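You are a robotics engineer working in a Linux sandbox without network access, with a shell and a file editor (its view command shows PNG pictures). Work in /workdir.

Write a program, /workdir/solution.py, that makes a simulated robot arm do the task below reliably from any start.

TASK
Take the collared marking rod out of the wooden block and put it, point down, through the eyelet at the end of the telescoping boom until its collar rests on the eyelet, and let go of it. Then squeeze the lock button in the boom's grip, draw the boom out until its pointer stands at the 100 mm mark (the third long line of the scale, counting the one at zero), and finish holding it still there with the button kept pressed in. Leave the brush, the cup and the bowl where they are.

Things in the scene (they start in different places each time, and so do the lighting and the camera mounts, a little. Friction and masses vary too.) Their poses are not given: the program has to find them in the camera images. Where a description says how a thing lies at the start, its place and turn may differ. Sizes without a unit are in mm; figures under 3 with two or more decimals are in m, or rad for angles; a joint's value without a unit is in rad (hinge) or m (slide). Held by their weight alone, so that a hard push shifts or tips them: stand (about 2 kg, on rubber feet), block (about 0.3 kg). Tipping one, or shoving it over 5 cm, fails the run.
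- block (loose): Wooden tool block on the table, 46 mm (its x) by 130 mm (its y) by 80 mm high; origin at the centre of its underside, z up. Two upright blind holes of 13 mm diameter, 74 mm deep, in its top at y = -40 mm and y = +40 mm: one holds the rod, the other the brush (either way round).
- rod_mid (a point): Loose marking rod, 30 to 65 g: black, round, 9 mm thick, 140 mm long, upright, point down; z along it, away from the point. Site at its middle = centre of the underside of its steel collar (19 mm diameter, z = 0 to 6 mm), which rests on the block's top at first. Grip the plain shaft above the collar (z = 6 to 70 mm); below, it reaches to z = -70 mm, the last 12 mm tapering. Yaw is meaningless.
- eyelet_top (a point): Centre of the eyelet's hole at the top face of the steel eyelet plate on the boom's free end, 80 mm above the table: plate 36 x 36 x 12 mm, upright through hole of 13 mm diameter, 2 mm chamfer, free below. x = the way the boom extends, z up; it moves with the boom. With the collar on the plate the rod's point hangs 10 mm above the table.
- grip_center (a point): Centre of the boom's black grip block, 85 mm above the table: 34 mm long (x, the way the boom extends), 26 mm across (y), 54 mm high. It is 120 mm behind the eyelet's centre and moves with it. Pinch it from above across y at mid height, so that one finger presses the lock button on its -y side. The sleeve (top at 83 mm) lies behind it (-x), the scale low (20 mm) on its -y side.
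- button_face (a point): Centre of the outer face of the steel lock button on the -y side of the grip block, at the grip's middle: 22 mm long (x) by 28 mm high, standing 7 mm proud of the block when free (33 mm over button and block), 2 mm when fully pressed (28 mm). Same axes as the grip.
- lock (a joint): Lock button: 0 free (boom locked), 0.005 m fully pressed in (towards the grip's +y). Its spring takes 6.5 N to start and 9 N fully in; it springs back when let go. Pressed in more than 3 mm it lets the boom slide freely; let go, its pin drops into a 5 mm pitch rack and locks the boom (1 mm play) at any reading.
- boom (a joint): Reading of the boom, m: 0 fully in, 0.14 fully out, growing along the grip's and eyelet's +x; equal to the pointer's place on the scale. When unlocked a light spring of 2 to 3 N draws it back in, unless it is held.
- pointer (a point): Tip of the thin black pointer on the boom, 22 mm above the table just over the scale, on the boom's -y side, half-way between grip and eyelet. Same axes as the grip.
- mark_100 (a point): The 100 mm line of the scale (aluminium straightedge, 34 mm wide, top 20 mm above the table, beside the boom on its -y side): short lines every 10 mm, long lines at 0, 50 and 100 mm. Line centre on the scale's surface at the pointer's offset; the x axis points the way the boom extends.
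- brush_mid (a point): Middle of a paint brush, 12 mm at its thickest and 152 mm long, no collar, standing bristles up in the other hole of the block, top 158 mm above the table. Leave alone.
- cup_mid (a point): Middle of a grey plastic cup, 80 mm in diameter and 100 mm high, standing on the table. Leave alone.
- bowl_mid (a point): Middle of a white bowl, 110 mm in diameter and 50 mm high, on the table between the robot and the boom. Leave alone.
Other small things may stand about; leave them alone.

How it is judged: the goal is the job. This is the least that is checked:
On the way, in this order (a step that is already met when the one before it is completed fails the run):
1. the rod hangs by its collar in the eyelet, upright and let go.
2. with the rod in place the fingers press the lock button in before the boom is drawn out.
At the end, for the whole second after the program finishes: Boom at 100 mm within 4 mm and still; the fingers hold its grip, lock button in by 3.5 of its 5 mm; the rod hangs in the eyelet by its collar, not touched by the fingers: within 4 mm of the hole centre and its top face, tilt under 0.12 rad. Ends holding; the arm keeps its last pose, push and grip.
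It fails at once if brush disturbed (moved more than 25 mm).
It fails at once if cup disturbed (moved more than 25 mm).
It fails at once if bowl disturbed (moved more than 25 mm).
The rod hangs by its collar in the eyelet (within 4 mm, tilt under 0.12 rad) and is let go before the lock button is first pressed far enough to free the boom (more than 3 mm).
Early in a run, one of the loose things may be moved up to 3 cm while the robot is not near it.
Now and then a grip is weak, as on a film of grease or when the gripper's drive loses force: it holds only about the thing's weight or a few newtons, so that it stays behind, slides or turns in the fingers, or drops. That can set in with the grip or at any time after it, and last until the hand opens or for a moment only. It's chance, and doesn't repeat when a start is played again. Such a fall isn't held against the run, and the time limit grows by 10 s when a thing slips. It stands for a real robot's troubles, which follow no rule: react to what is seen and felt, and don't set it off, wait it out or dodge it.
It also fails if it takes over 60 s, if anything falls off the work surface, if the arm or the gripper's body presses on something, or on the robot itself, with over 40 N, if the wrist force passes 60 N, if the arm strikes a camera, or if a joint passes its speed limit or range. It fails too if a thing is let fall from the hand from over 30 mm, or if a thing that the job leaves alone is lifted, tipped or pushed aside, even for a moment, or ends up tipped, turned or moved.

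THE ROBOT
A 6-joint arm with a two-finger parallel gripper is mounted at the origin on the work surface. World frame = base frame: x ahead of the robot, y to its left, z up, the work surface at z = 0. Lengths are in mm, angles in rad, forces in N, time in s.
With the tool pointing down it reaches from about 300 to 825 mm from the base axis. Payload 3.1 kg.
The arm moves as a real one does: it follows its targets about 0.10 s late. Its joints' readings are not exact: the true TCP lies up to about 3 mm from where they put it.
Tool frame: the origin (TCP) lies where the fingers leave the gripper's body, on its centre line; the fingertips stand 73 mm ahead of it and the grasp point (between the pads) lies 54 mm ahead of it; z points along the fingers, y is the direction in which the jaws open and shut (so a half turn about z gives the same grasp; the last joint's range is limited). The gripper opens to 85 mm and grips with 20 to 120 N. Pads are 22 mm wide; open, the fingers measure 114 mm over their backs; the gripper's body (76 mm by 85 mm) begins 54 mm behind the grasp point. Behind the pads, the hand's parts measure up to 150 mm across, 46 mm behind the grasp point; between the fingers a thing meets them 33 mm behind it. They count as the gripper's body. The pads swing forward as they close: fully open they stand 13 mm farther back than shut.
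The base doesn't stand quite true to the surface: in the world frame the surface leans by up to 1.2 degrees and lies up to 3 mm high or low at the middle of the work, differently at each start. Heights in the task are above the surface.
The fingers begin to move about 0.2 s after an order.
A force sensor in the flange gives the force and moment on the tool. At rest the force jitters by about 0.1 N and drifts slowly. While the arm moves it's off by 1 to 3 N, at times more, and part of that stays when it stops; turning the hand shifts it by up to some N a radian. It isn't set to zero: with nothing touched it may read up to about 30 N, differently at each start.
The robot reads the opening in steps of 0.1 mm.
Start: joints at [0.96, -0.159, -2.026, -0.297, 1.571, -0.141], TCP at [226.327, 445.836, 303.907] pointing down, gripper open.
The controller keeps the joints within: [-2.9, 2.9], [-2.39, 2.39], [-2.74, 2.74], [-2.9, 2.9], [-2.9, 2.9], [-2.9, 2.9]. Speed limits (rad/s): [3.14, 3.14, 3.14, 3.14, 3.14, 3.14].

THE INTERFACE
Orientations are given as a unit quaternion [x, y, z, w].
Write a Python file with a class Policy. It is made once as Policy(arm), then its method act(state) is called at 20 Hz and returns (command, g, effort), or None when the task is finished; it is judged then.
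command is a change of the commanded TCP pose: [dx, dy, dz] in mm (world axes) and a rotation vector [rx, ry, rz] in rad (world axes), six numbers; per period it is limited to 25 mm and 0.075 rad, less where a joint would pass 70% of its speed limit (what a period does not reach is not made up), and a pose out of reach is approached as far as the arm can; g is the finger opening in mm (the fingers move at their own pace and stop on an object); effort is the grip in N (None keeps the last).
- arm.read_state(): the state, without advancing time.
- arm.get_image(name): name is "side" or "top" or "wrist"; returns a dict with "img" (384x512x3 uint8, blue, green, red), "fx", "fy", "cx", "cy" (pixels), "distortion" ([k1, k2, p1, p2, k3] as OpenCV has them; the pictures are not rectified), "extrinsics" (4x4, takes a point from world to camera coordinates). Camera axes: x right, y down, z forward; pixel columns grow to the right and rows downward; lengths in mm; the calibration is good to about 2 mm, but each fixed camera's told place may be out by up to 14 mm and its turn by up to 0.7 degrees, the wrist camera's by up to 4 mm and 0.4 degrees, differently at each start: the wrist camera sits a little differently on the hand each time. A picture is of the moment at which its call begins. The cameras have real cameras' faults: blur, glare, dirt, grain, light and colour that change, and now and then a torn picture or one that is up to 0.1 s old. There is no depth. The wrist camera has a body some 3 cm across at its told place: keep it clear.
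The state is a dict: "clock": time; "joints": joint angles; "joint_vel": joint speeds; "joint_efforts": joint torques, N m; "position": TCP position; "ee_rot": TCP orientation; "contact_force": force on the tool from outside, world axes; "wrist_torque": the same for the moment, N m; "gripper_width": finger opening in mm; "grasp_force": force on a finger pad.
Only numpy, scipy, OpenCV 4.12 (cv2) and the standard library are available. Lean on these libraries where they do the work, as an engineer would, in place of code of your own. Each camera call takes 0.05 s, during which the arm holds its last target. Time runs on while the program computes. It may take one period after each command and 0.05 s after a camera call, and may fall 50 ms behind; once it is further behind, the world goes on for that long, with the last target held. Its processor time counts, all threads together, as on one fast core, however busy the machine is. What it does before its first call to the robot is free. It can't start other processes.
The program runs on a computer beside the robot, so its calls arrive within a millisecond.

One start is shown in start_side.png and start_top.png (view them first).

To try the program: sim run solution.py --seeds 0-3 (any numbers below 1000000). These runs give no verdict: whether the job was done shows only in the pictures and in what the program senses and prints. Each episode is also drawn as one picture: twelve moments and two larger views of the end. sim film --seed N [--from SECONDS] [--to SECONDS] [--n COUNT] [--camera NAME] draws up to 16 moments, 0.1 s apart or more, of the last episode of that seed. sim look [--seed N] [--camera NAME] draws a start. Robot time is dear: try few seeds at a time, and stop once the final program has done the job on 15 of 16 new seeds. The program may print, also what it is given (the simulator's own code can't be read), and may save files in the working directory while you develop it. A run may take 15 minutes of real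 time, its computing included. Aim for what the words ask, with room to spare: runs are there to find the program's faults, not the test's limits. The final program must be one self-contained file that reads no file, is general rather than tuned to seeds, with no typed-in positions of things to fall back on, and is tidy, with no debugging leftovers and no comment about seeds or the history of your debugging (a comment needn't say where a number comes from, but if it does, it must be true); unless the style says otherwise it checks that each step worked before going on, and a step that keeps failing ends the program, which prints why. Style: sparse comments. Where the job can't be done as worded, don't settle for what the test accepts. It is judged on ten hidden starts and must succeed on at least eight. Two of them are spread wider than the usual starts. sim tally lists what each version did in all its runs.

View /workdir/start_side.png

View /workdir/start_top.png

```bash
cd /workdir; ls -la; sim --help; sim run --help; sim look --help; sim film --help; nproc; python3 -V
```

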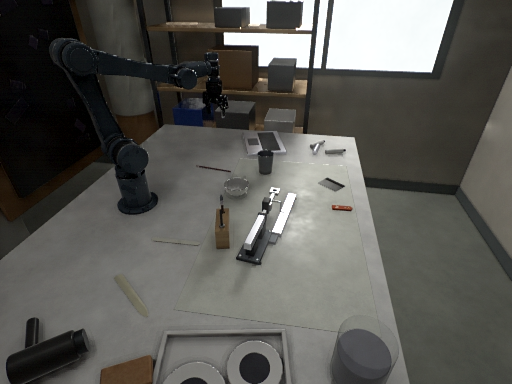

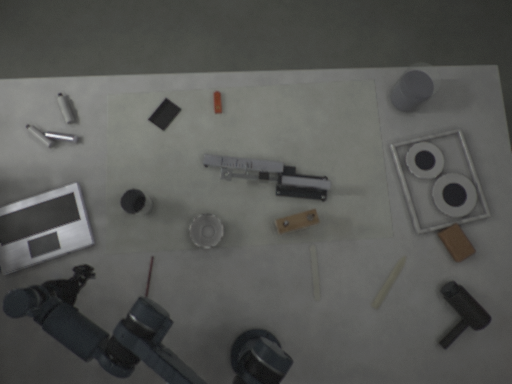

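```text
total 468
drwxr-xr-x  3 agent agent   4096 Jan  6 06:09 .
drwxr-xr-x 23 root  root    4096 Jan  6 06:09 ..
drwxr-xr-x  2 agent agent   4096 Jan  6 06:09 pics
-rw-r--r--  1 agent agent 244282 Jan  1  1970 start_side.png
-rw-r--r--  1 agent agent 219557 Jan  1  1970 start_top.png
usage: sim [-h] {run,look,film,tally} ...

positional arguments:
  {run,look,film,tally}

options:
  -h, --help            show this help message and exit
usage: sim run [-h] [--seeds SEEDS] [--film] program

positional arguments:
  program

options:
  -h, --help     show this help message and exit
  --seeds SEEDS
  --film
usage: sim look [-h] [--seed SEED] [--camera CAMERA]

options:
  -h, --help       show this help message and exit
  --seed SEED
  --camera CAMERA
usage: sim film [-h] [--seed SEED] [--from START] [--to STOP] [--n N]
                [--camera CAMERA]

options:
  -h, --help       show this help message and exit
  --seed SEED
  --from START
  --to STOP
  --n N
  --camera CAMERA
4
Python 3.13.15
```

```bash
cd /workdir; for s in 0 1 2 3 4 5 6 7; do sim look --seed $s; done; sim look --seed 0 --camera wrist; ls pics
```

```text
picture: /workdir/pics/look_1.png
picture: /workdir/pics/look_2.png
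picture: /workdir/pics/look_3.png
picture: /workdir/pics/look_4.png
picture: /workdir/pics/look_5.png
picture: /workdir/pics/look_6.png
picture: /workdir/pics/look_7.png
picture: /workdir/pics/look_8.png
picture: /workdir/pics/look_9.png
look_1.png
look_2.png
look_3.png
look_4.png
look_5.png
look_6.png
look_7.png
look_8.png
look_9.png
```

```bash
cd /workdir; python3 -c "
import cv2
for i in range(1,10): print(cv2.imread(f'pics/look_{i}.png').shape)"
```

View /workdir/pics/look_1.png

View /workdir/pics/look_9.png

```text
(384, 512, 3)
(384, 512, 3)
(384, 512, 3)
(384, 512, 3)
(384, 512, 3)
(384, 512, 3)
(384, 512, 3)
(384, 512, 3)
(384, 512, 3)
```

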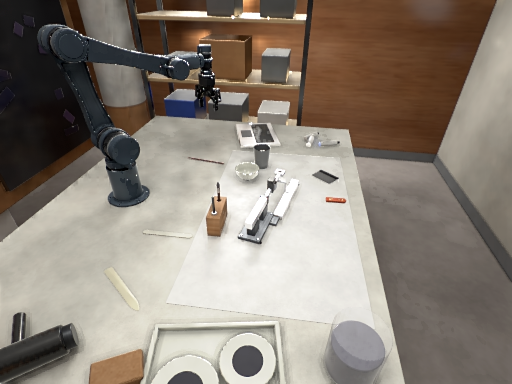

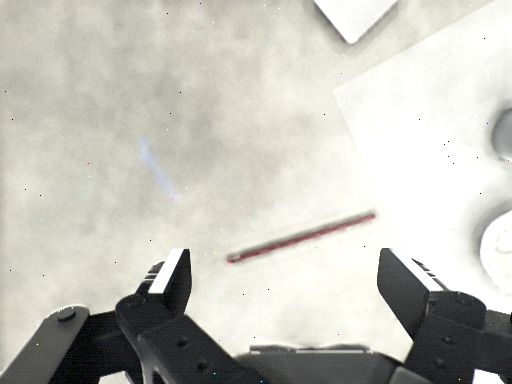

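```bash
cd /workdir; for s in 0 1 2 3 4 5 6 7 8 9 10 11; do sim look --seed $s --camera top; done; python3 -c "
import cv2,numpy as np
ims=[cv2.imread(f'pics/look_{i}.png') for i in range(10,22)]
cv2.imwrite('m.png',np.vstack([np.hstack(ims[i:i+3]) for i in range(0,12,3)]))"
```

View /workdir/m.png

```text
picture: /workdir/pics/look_10.png
picture: /workdir/pics/look_11.png
picture: /workdir/pics/look_12.png
picture: /workdir/pics/look_13.png
picture: /workdir/pics/look_14.png
picture: /workdir/pics/look_15.png
picture: /workdir/pics/look_16.png
picture: /workdir/pics/look_17.png
picture: /workdir/pics/look_18.png
picture: /workdir/pics/look_19.png
picture: /workdir/pics/look_20.png
picture: /workdir/pics/look_21.png
```

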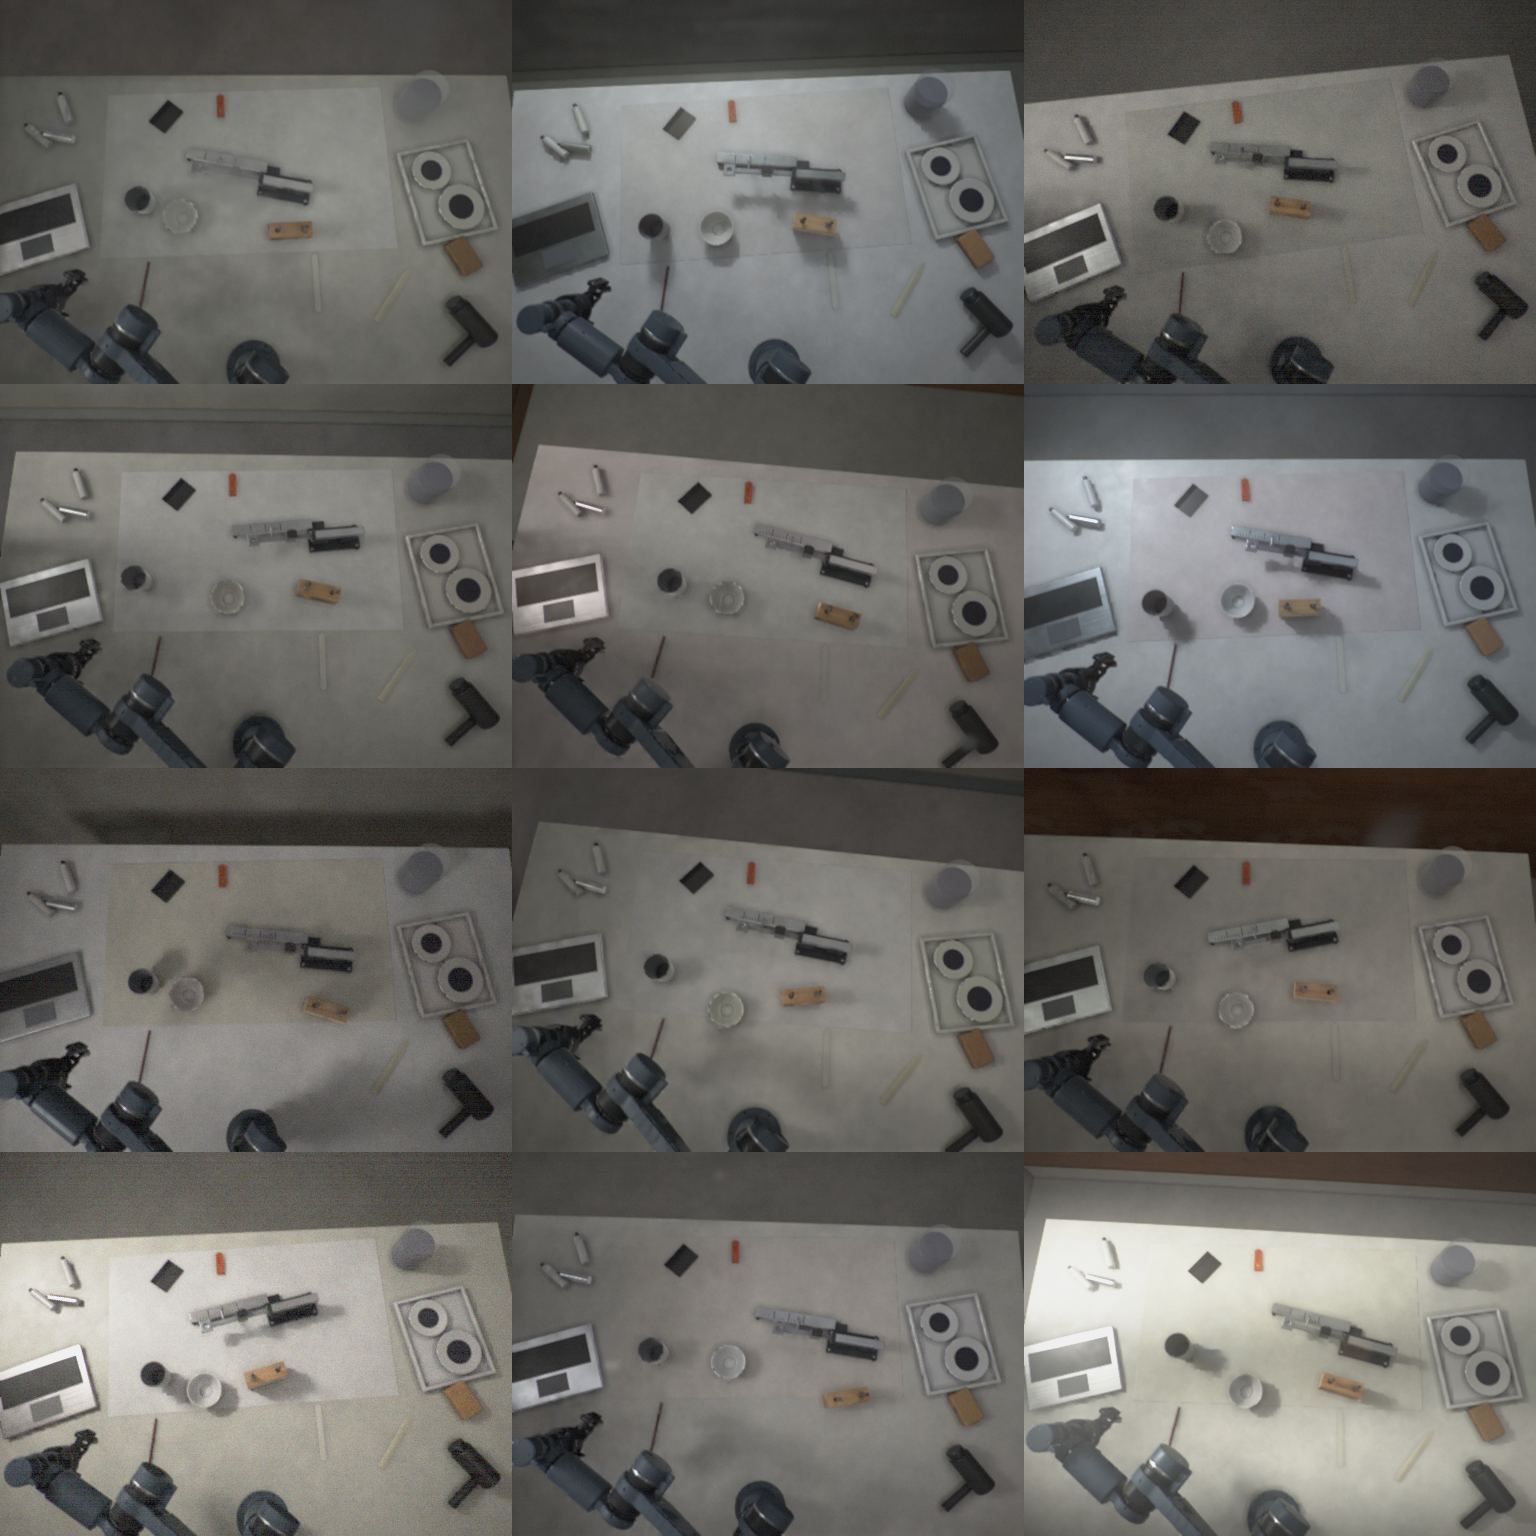

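```bash
cd /workdir; mkdir -p d; cat > ex0.py <<'E'
import numpy as np, cv2, pickle
from scipy.spatial.transform import Rotation as R
np.set_printoptions(precision=3,suppress=True)
class Policy:
    def __init__(s,arm): s.arm=arm
    def act(s,st):
        print(st)
        for n in ('side','top','wrist'):
            im=s.arm.get_image(n)
            print(n,{k:v for k,v in im.items() if k!='img'})
            T=np.linalg.inv(im['extrinsics']); print(T)
        H=np.eye(4);H[:3,:3]=R.from_quat(st['ee_rot']).as_matrix();H[:3,3]=st['position']
        print(H);print(np.linalg.inv(H)@T)
        return None
E
sim run ex0.py --seeds 0
```

```text
seed 0: ran (1.45 s)
  peaks (forces smoothed over 0.04 s; joint_speed as a share of its limit): {'wrist_N': 0.06, 'joint_speed': 0.0}
  printed:
    {'clock': 0.0, 'joints': array([ 0.961, -0.158, -2.033, -0.289,  1.574, -0.141]), 'joint_vel': array([ 0.   , -0.001, -0.001, -0.001, -0.001, -0.   ]), 'joint_efforts': array([ -0.049, -23.797,  18.208,  -4.441,  -0.009,   0.006]), 'position': array([223.663, 443.939, 298.628]), 'ee_rot': array([ 0.852,  0.524, -0.007,  0.001]), 'contact_force': array([ 3.005,  4.97 , -8.274]), 'wrist_torque': array([ 0.119, -0.165, -0.055]), 'grasp_force': 0.0, 'gripper_width': 85.375}
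    side {'fx': 304.08000000000004, 'fy': 304.08000000000004, 'cx': 255.58, 'cy': 193.74, 'distortion': array([0., 0., 0., 0., 0.]), 'extrinsics': array([[   0.987,    0.163,    0.004, -519.281],
           [   0.093,   -0.543,   -0.834,   12.552],
           [  -0.134,    0.824,   -0.551, 1260.714],
           [   0.   ,    0.   ,    0.   ,    1.   ]])}
    [[   0.987    0.093   -0.134  679.488]
     [   0.163   -0.543    0.824 -947.068]
     [   0.004   -0.834   -0.551  707.508]
     [   0.       0.       0.       1.   ]]
    top {'fx': 370.9653333333333, 'fy': 371.09866666666665, 'cx': 257.036, 'cy': 191.57466666666667, 'distortion': array([ 0.009, -0.057, -0.   ,  0.   ,  0.038]), 'extrinsics': array([[  -0.013,   -1.   ,   -0.01 ,   -5.997],
           [  -0.981,    0.015,   -0.194,  539.348],
           [   0.194,    0.007,   -0.981, 1120.812],
           [   0.   ,    0.   ,    0.   ,    1.   ]])}
    [[  -0.013   -0.981    0.194  311.666]
     [  -1.       0.015    0.007  -22.096]
     [  -0.01    -0.194   -0.981 1203.963]
     [   0.       0.       0.       1.   ]]
    wrist {'fx': 314.064, 'fy': 313.24, 'cx': 253.82800000000003, 'cy': 194.172, 'distortion': array([-0.051,  0.055, -0.   ,  0.   , -0.018]), 'extrinsics': array([[  0.892,  -0.452,  -0.005,  15.29 ],
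           [ -0.433,  -0.857,   0.279, 440.928],
           [ -0.131,  -0.246,  -0.96 , 510.741],
           [  0.   ,   0.   ,   0.   ,   1.   ]])}
    [[  0.892  -0.433  -0.131 243.849]
     [ -0.452  -0.857  -0.246 510.663]
     [ -0.005   0.279  -0.96  367.789]
     [  0.      0.      0.      1.   ]]
    [[  0.452   0.892  -0.011 223.663]
     [  0.892  -0.452  -0.01  443.939]
     [ -0.014  -0.005  -1.    298.628]
     [  0.      0.      0.      1.   ]]
    [[ -0.     -0.964  -0.265  67.69 ]
     [  1.     -0.     -0.    -12.501]
     [  0.     -0.265   0.964 -70.032]
     [  0.      0.      0.      1.   ]]
1 run
```

```bash
cd /workdir; cat > ex1.py <<'E'
import numpy as np, cv2, pickle
from scipy.spatial.transform import Rotation as R
np.set_printoptions(precision=2,suppress=True)
def down(yaw): return R.from_euler('z',yaw)*R.from_euler('x',np.pi)
class Policy:
    def __init__(s,arm):
        s.arm=arm; s.g=None; s.log=[]
    def act(s,st):
        s.st=st
        if s.g is None:
            s.p=st['position'].copy(); s.r=R.from_quat(st['ee_rot']); s.g=s.run()
        return next(s.g,None)
    def move(s,p,r,v=250):
        p=np.array(p,float); p0,r0=s.p.copy(),s.r; rv=(r*r0.inv()).as_rotvec()
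        n=int(max(np.linalg.norm(p-p0)/v,np.linalg.norm(rv)/0.8,0.2)*1.5*20)+1
        for i in range(1,n+1):
            u=i/n;u=u*u*(3-2*u)
            q=p0+(p-p0)*u; rr=R.from_rotvec(rv*u)*r0
            c=np.r_[q-s.p,(rr*s.r.inv()).as_rotvec()]; s.p,s.r=q,rr
            yield c,85,40
        for i in range(8):
            yield np.zeros(6),85,40
            print('   ',i,s.st['position']-p, s.st['contact_force'])
    def snap(s,n):
        im=s.arm.get_image(n); im['st']=s.st; im['name']=n; s.log.append(im)
    def run(s):
        s.snap('top');s.snap('side')
        for p,y in [((520,-30,380),90),((412,-130,270),90),((412,-160,230),90),((570,-40,260),80),((580,30,210),80),((590,100,190),80)]:
            yield from s.move(p,down(np.radians(y)))
            s.snap('wrist'); print(s.st['clock'],s.st['joints'])
        pickle.dump(s.log,open('d/ex1.pkl','wb'))
E
sim run ex1.py --seeds 0; python3 -c "
import cv2,numpy as np,pickle
L=pickle.load(open('d/ex1.pkl','rb'))
ims=[cv2.resize(l['img'],None,fx=1.8,fy=1.8,interpolation=cv2.INTER_CUBIC) for l in L[2:]]
cv2.imwrite('m.png',np.vstack([np.hstack(ims[i:i+2]) for i in range(0,6,2)]))"
```

View /workdir/m.png

```text
seed 0: ran (11.25 s)
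  peaks (forces smoothed over 0.04 s; joint_speed as a share of its limit): {'wrist_N': 3.77, 'joint_speed': 0.25}
  printed:
        0 [2.02 2.4  4.91] [-1.85  5.52 -8.52]
        1 [2.32 2.08 4.99] [-2.13  5.55 -8.82]
        2 [2.45 2.   5.09] [-1.94  5.45 -8.86]
        3 [2.51 2.   5.12] [-1.95  5.48 -8.89]
        4 [2.56 2.01 5.18] [-1.82  5.5  -9.24]
        5 [2.58 2.   5.2 ] [-1.88  5.35 -8.98]
        6 [2.6  2.   5.22] [-2.01  5.31 -8.85]
        7 [2.62 1.99 5.24] [-1.85  5.06 -9.01]
    3.9 [-0.19 -0.13 -1.77 -0.07  1.59 -1.76]
        0 [3.67 0.66 6.55] [-2.68  4.45 -8.96]
        1 [ 2.54 -1.06  5.88] [-1.98  4.3  -8.49]
        2 [ 1.85 -2.26  5.75] [-1.53  3.23 -8.21]
        3 [ 1.95 -1.52  5.72] [-0.46  5.58 -8.82]
        4 [ 2.01 -1.05  5.67] [-1.07  5.64 -8.37]
        5 [ 2.02 -0.84  5.61] [-1.25  5.53 -8.84]
        6 [ 2.04 -0.62  5.55] [-1.28  4.91 -8.31]
        7 [ 2.13 -0.18  5.51] [-1.37  4.93 -8.89]
    5.5 [-0.47 -0.35 -2.25 -0.33  1.58 -2.04]
        0 [3.52 7.91 9.94] [-0.35  4.87 -9.43]
        1 [2.64 3.74 7.7 ] [-0.63  5.34 -9.01]
        2 [2.89 2.98 7.26] [-1.43  5.61 -8.4 ]
        3 [3.37 3.54 7.09] [-1.34  6.06 -8.76]
        4 [3.58 3.96 6.83] [-1.15  5.45 -8.79]
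        5 [3.67 4.18 6.57] [-0.99  5.33 -8.58]
        6 [3.67 4.18 6.33] [-1.25  5.14 -8.76]
        7 [3.57 3.97 6.1 ] [-1.32  5.25 -8.75]
    6.3 [-0.52 -0.26 -2.31 -0.48  1.59 -2.1 ]
        0 [0.92 1.95 3.25] [ 0.58  5.39 -8.4 ]
        1 [1.89 2.4  3.84] [ 0.43  5.74 -8.63]
        2 [2.25 2.37 4.21] [ 0.33  5.68 -8.93]
        3 [2.39 2.26 4.47] [ 0.63  5.97 -8.83]
        4 [2.47 2.18 4.68] [ 0.57  5.53 -8.64]
        5 [2.52 2.11 4.8 ] [ 0.52  5.8  -8.62]
        6 [2.55 2.05 4.89] [ 0.62  5.65 -8.69]
        7 [2.58 2.02 4.98] [ 0.48  5.63 -8.55]
    8.0 [-0.19  0.11 -1.89 -0.43  1.59 -1.59]
        0 [3.12 0.91 8.13] [ 0.02  4.81 -9.  ]
        1 [3.18 2.63 6.67] [-0.15  5.39 -8.62]
        2 [3.33 2.59 6.45] [ 0.3   5.26 -8.51]
        3 [3.33 2.66 6.43] [ 0.41  5.34 -8.28]
        4 [3.23 2.63 6.26] [ 0.21  5.45 -8.38]
        5 [3.07 2.64 6.02] [ 0.02  5.26 -8.53]
        6 [2.97 2.68 5.88] [-0.3   5.28 -8.15]
        7 [2.89 2.63 5.74] [-0.05  4.88 -8.08]
    9.0 [-0.07  0.21 -1.93 -0.57  1.58 -1.46]
        0 [-0.8  -0.9   2.16] [-0.03  5.36 -9.04]
        1 [0.09 1.83 2.36] [ 0.    5.52 -7.95]
        2 [0.96 2.22 3.16] [-0.09  4.14 -7.98]
        3 [1.52 2.2  3.85] [ 0.03  4.13 -8.36]
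        4 [1.81 2.3  4.27] [-0.14  4.23 -8.47]
        5 [2.02 2.21 4.52] [ 0.09  4.37 -8.48]
        6 [2.13 2.31 4.69] [ 0.36  4.71 -7.91]
        7 [2.25 2.25 4.84] [-0.07  4.51 -8.05]
    9.9 [ 0.05  0.29 -1.89 -0.62  1.58 -1.35]
seed 0 drawn, picture: /workdir/pics/film_2_0.png
1 run
```

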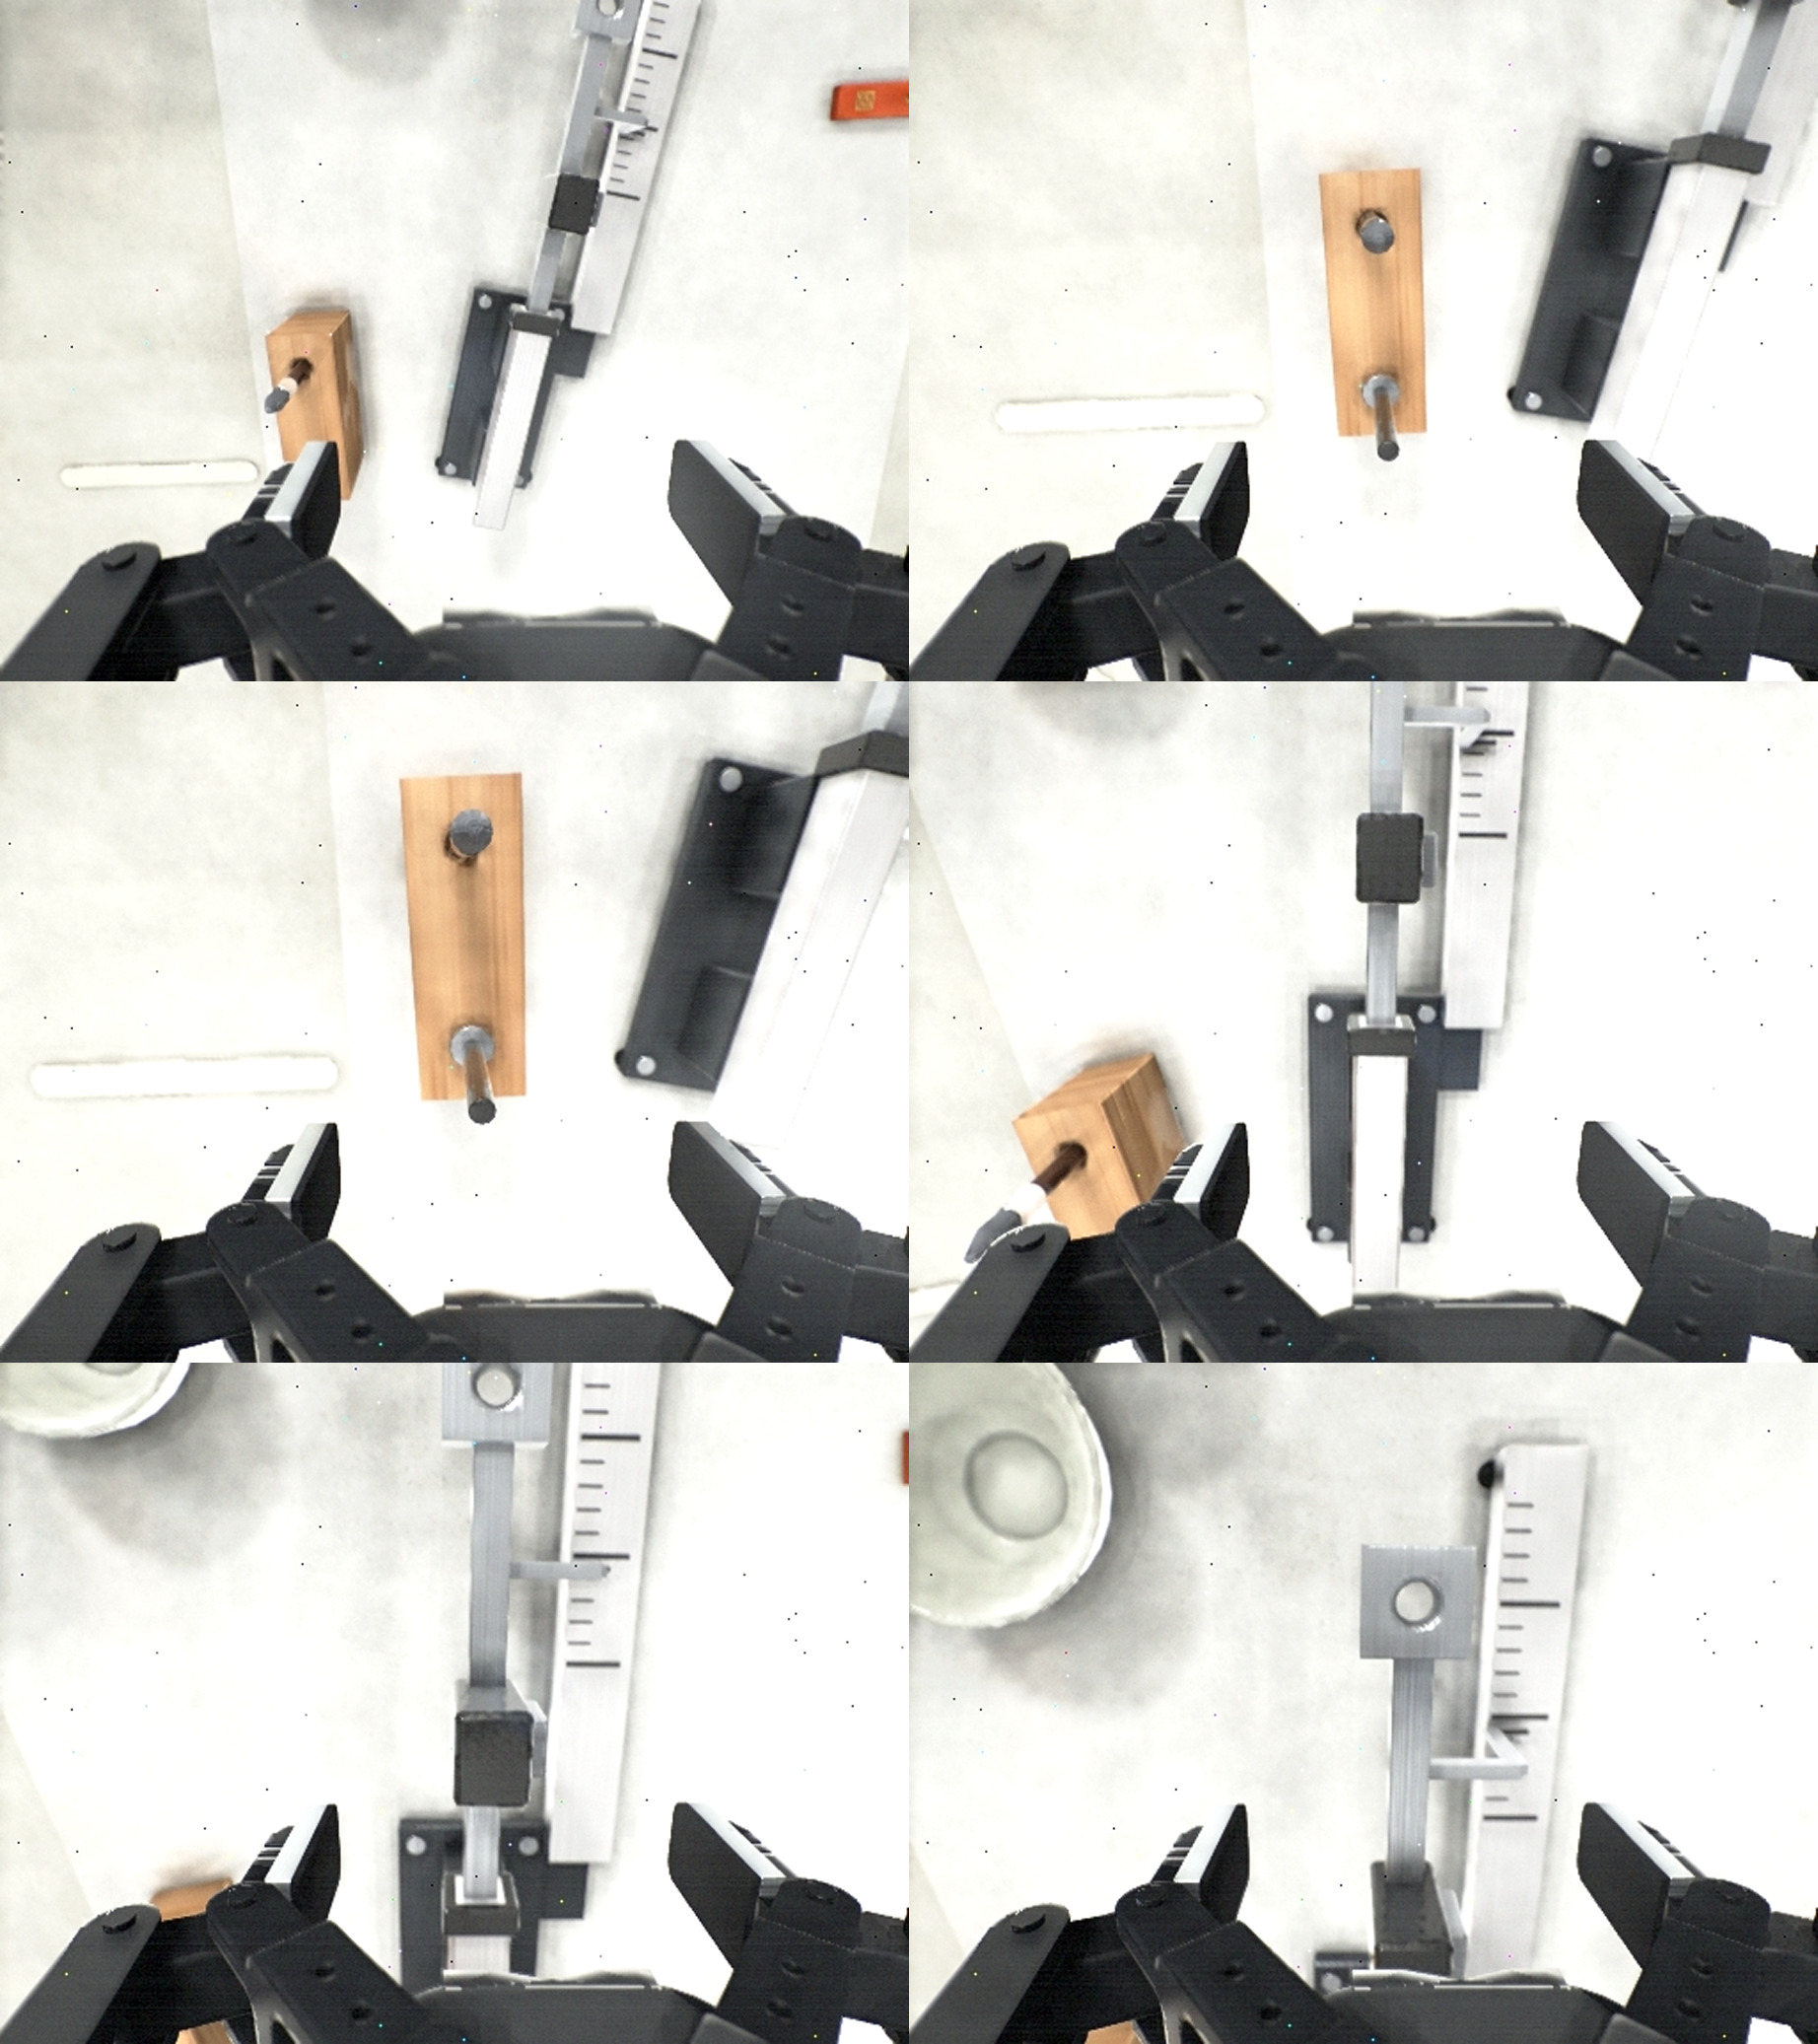

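```bash
cd /workdir; cat > v.py <<'E'
import cv2,numpy as np,pickle
def K(v): return np.array([[v['fx'],0,v['cx']],[0,v['fy'],v['cy']],[0,0,1]])
def proj(v,P):
    E=v['extrinsics']; return cv2.projectPoints(np.asarray(P,float).reshape(-1,3),cv2.Rodrigues(E[:3,:3])[0],E[:3,3],K(v),v['distortion'])[0][:,0]
def ray(v,px):
    T=np.linalg.inv(v['extrinsics']); n=cv2.undistortPoints(np.array(px,float).reshape(1,1,2),K(v),v['distortion'])[0,0]
    d=T[:3,:3]@np.r_[n,1]; return T[:3,3],d/np.linalg.norm(d)
def tri(obs):
    A=np.zeros((3,3));b=np.zeros(3)
    for v,px in obs:
        o,d=ray(v,px);M=np.eye(3)-np.outer(d,d);A+=M;b+=M@o
    return np.linalg.solve(A,b)
def onz(v,px,z):
    o,d=ray(v,px);return o+d*(z-o[2])/d[2]
E
python3 -c "
from v import *
np.set_printoptions(precision=1,suppress=True)
L=pickle.load(open('d/ex1.pkl','rb'))
s=1.8*1818/1844
def px(i,x,y): return (L[2+i],((x-909*(i%2)+.5)/s-.5,(y-681.3*(i//2)+.5)/s-.5))
print('eye',tri([px(0,607,6),px(4,496,1387),px(5,1417,1601)]))
print('0 in',tri([px(3,1459,835),px(4,566,1664),px(5,1484,1818)]))
print('0 out',tri([px(3,1507,835),px(4,620,1664),px(5,1537,1818)]))
print('100 in',tri([px(0,643,50),px(4,581,1437),px(5,1500,1604)]))
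print('100 out',tri([px(0,677,57),px(4,640,1437),px(5,1560,1604)]))
print('grip',tri([px(0,574,204),px(3,1389,858),px(4,493,1759)]))
print('brk',tri([px(3,1489,715),px(4,608,1570),px(5,1526,1769)]))
print('collar',tri([px(1,1380,390),px(2,471,1046)]))
print('rodtop',tri([px(1,1388,449),px(2,482,1110)]))
c=[L[5]['img'][0:110,250:360],L[6]['img'][70:180,270:380],L[7]['img'][160:270,270:380],L[2]['img'][20:130,290:400],L[7]['img'][70:180,230:340],L[4]['img'][160:270,210:320]]
c=[cv2.resize(x,None,fx=5,fy=5,interpolation=cv2.INTER_CUBIC) for x in c]
cv2.imwrite('m.png',np.vstack([np.hstack(c[:3]),np.hstack(c[3:])]))"
```

View /workdir/m.png

```text
eye [608.1 155.   78.4]
0 in [629.4  44.8  25.2]
0 out [654.5  40.4  25.6]
100 in [648.1 143.1  26.6]
100 out [673.3 138.8  26.3]
grip [585.3  36.8 114.5]
brk [639.   88.3  77.3]
collar [ 413.  -159.6   71.8]
rodtop [ 413.3 -158.9  144.2]
```

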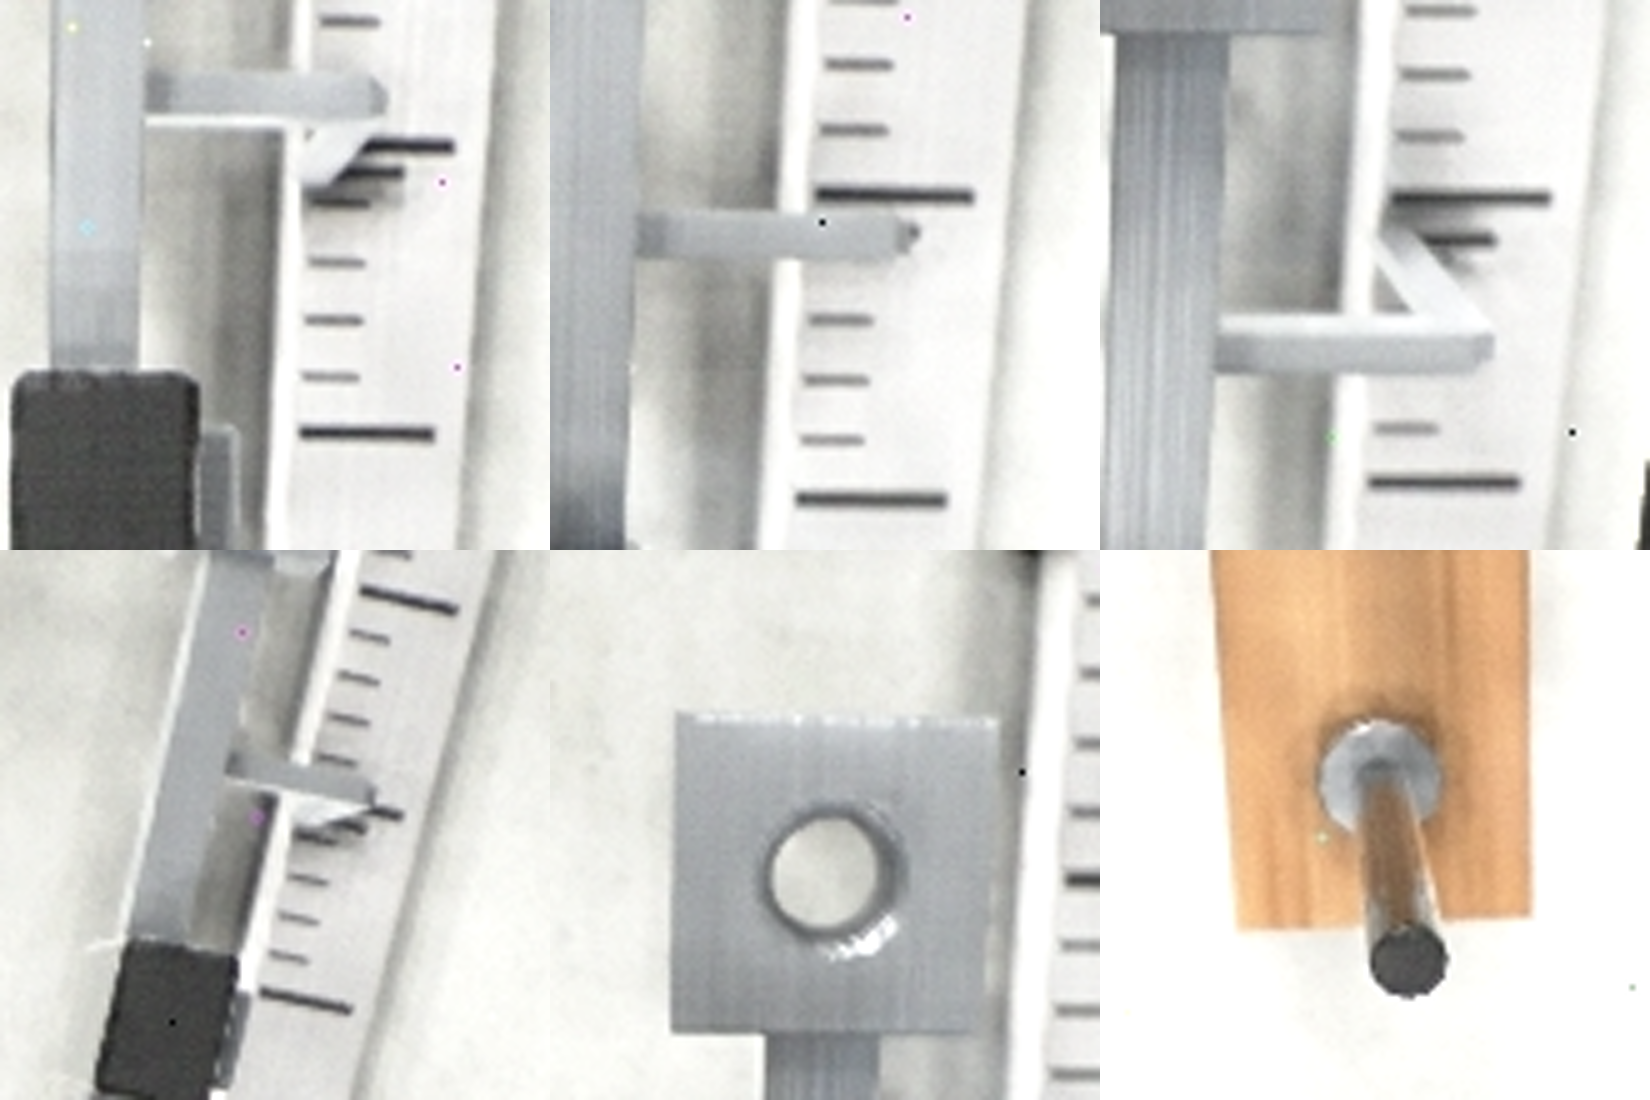

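```bash
cd /workdir; python3 -c "
from v import *
L=pickle.load(open('d/ex1.pkl','rb'))
a=np.radians(79.2);ex=np.array([np.cos(a),np.sin(a),0]);ey=np.array([-np.sin(a),np.cos(a),0])
o=np.array([585.3,36.8,0])+16.1*ex
out=[]
for i,z in ((0,18),(2,18),(5,18),(2,85),(5,85),(7,24)):
    xs=np.arange(-330,200,1/3);ys=np.arange(70,-100,-1/3)
    X,Y=np.meshgrid(xs,ys);P=o+X[...,None]*ex+Y[...,None]*ey+[0,0,z]
    m=proj(L[i],P).reshape(X.shape+(2,)).astype(np.float32)
    im=cv2.remap(L[i]['img'],m,None,cv2.INTER_CUBIC)
    for x in range(-300,200,50):
        cv2.line(im,((x+330)*3,0),((x+330)*3,600),(0,0,255),1);cv2.putText(im,str(x),((x+330)*3+2,12),0,.5,(0,0,255))
    for y in (-50,0,50): cv2.line(im,(0,(70-y)*3),(2000,(70-y)*3),(0,160,0),1)
    out.append(im)
cv2.imwrite('m.png',np.vstack([out[i] for i in (0,1,2,3)]))"
```

View /workdir/m.png

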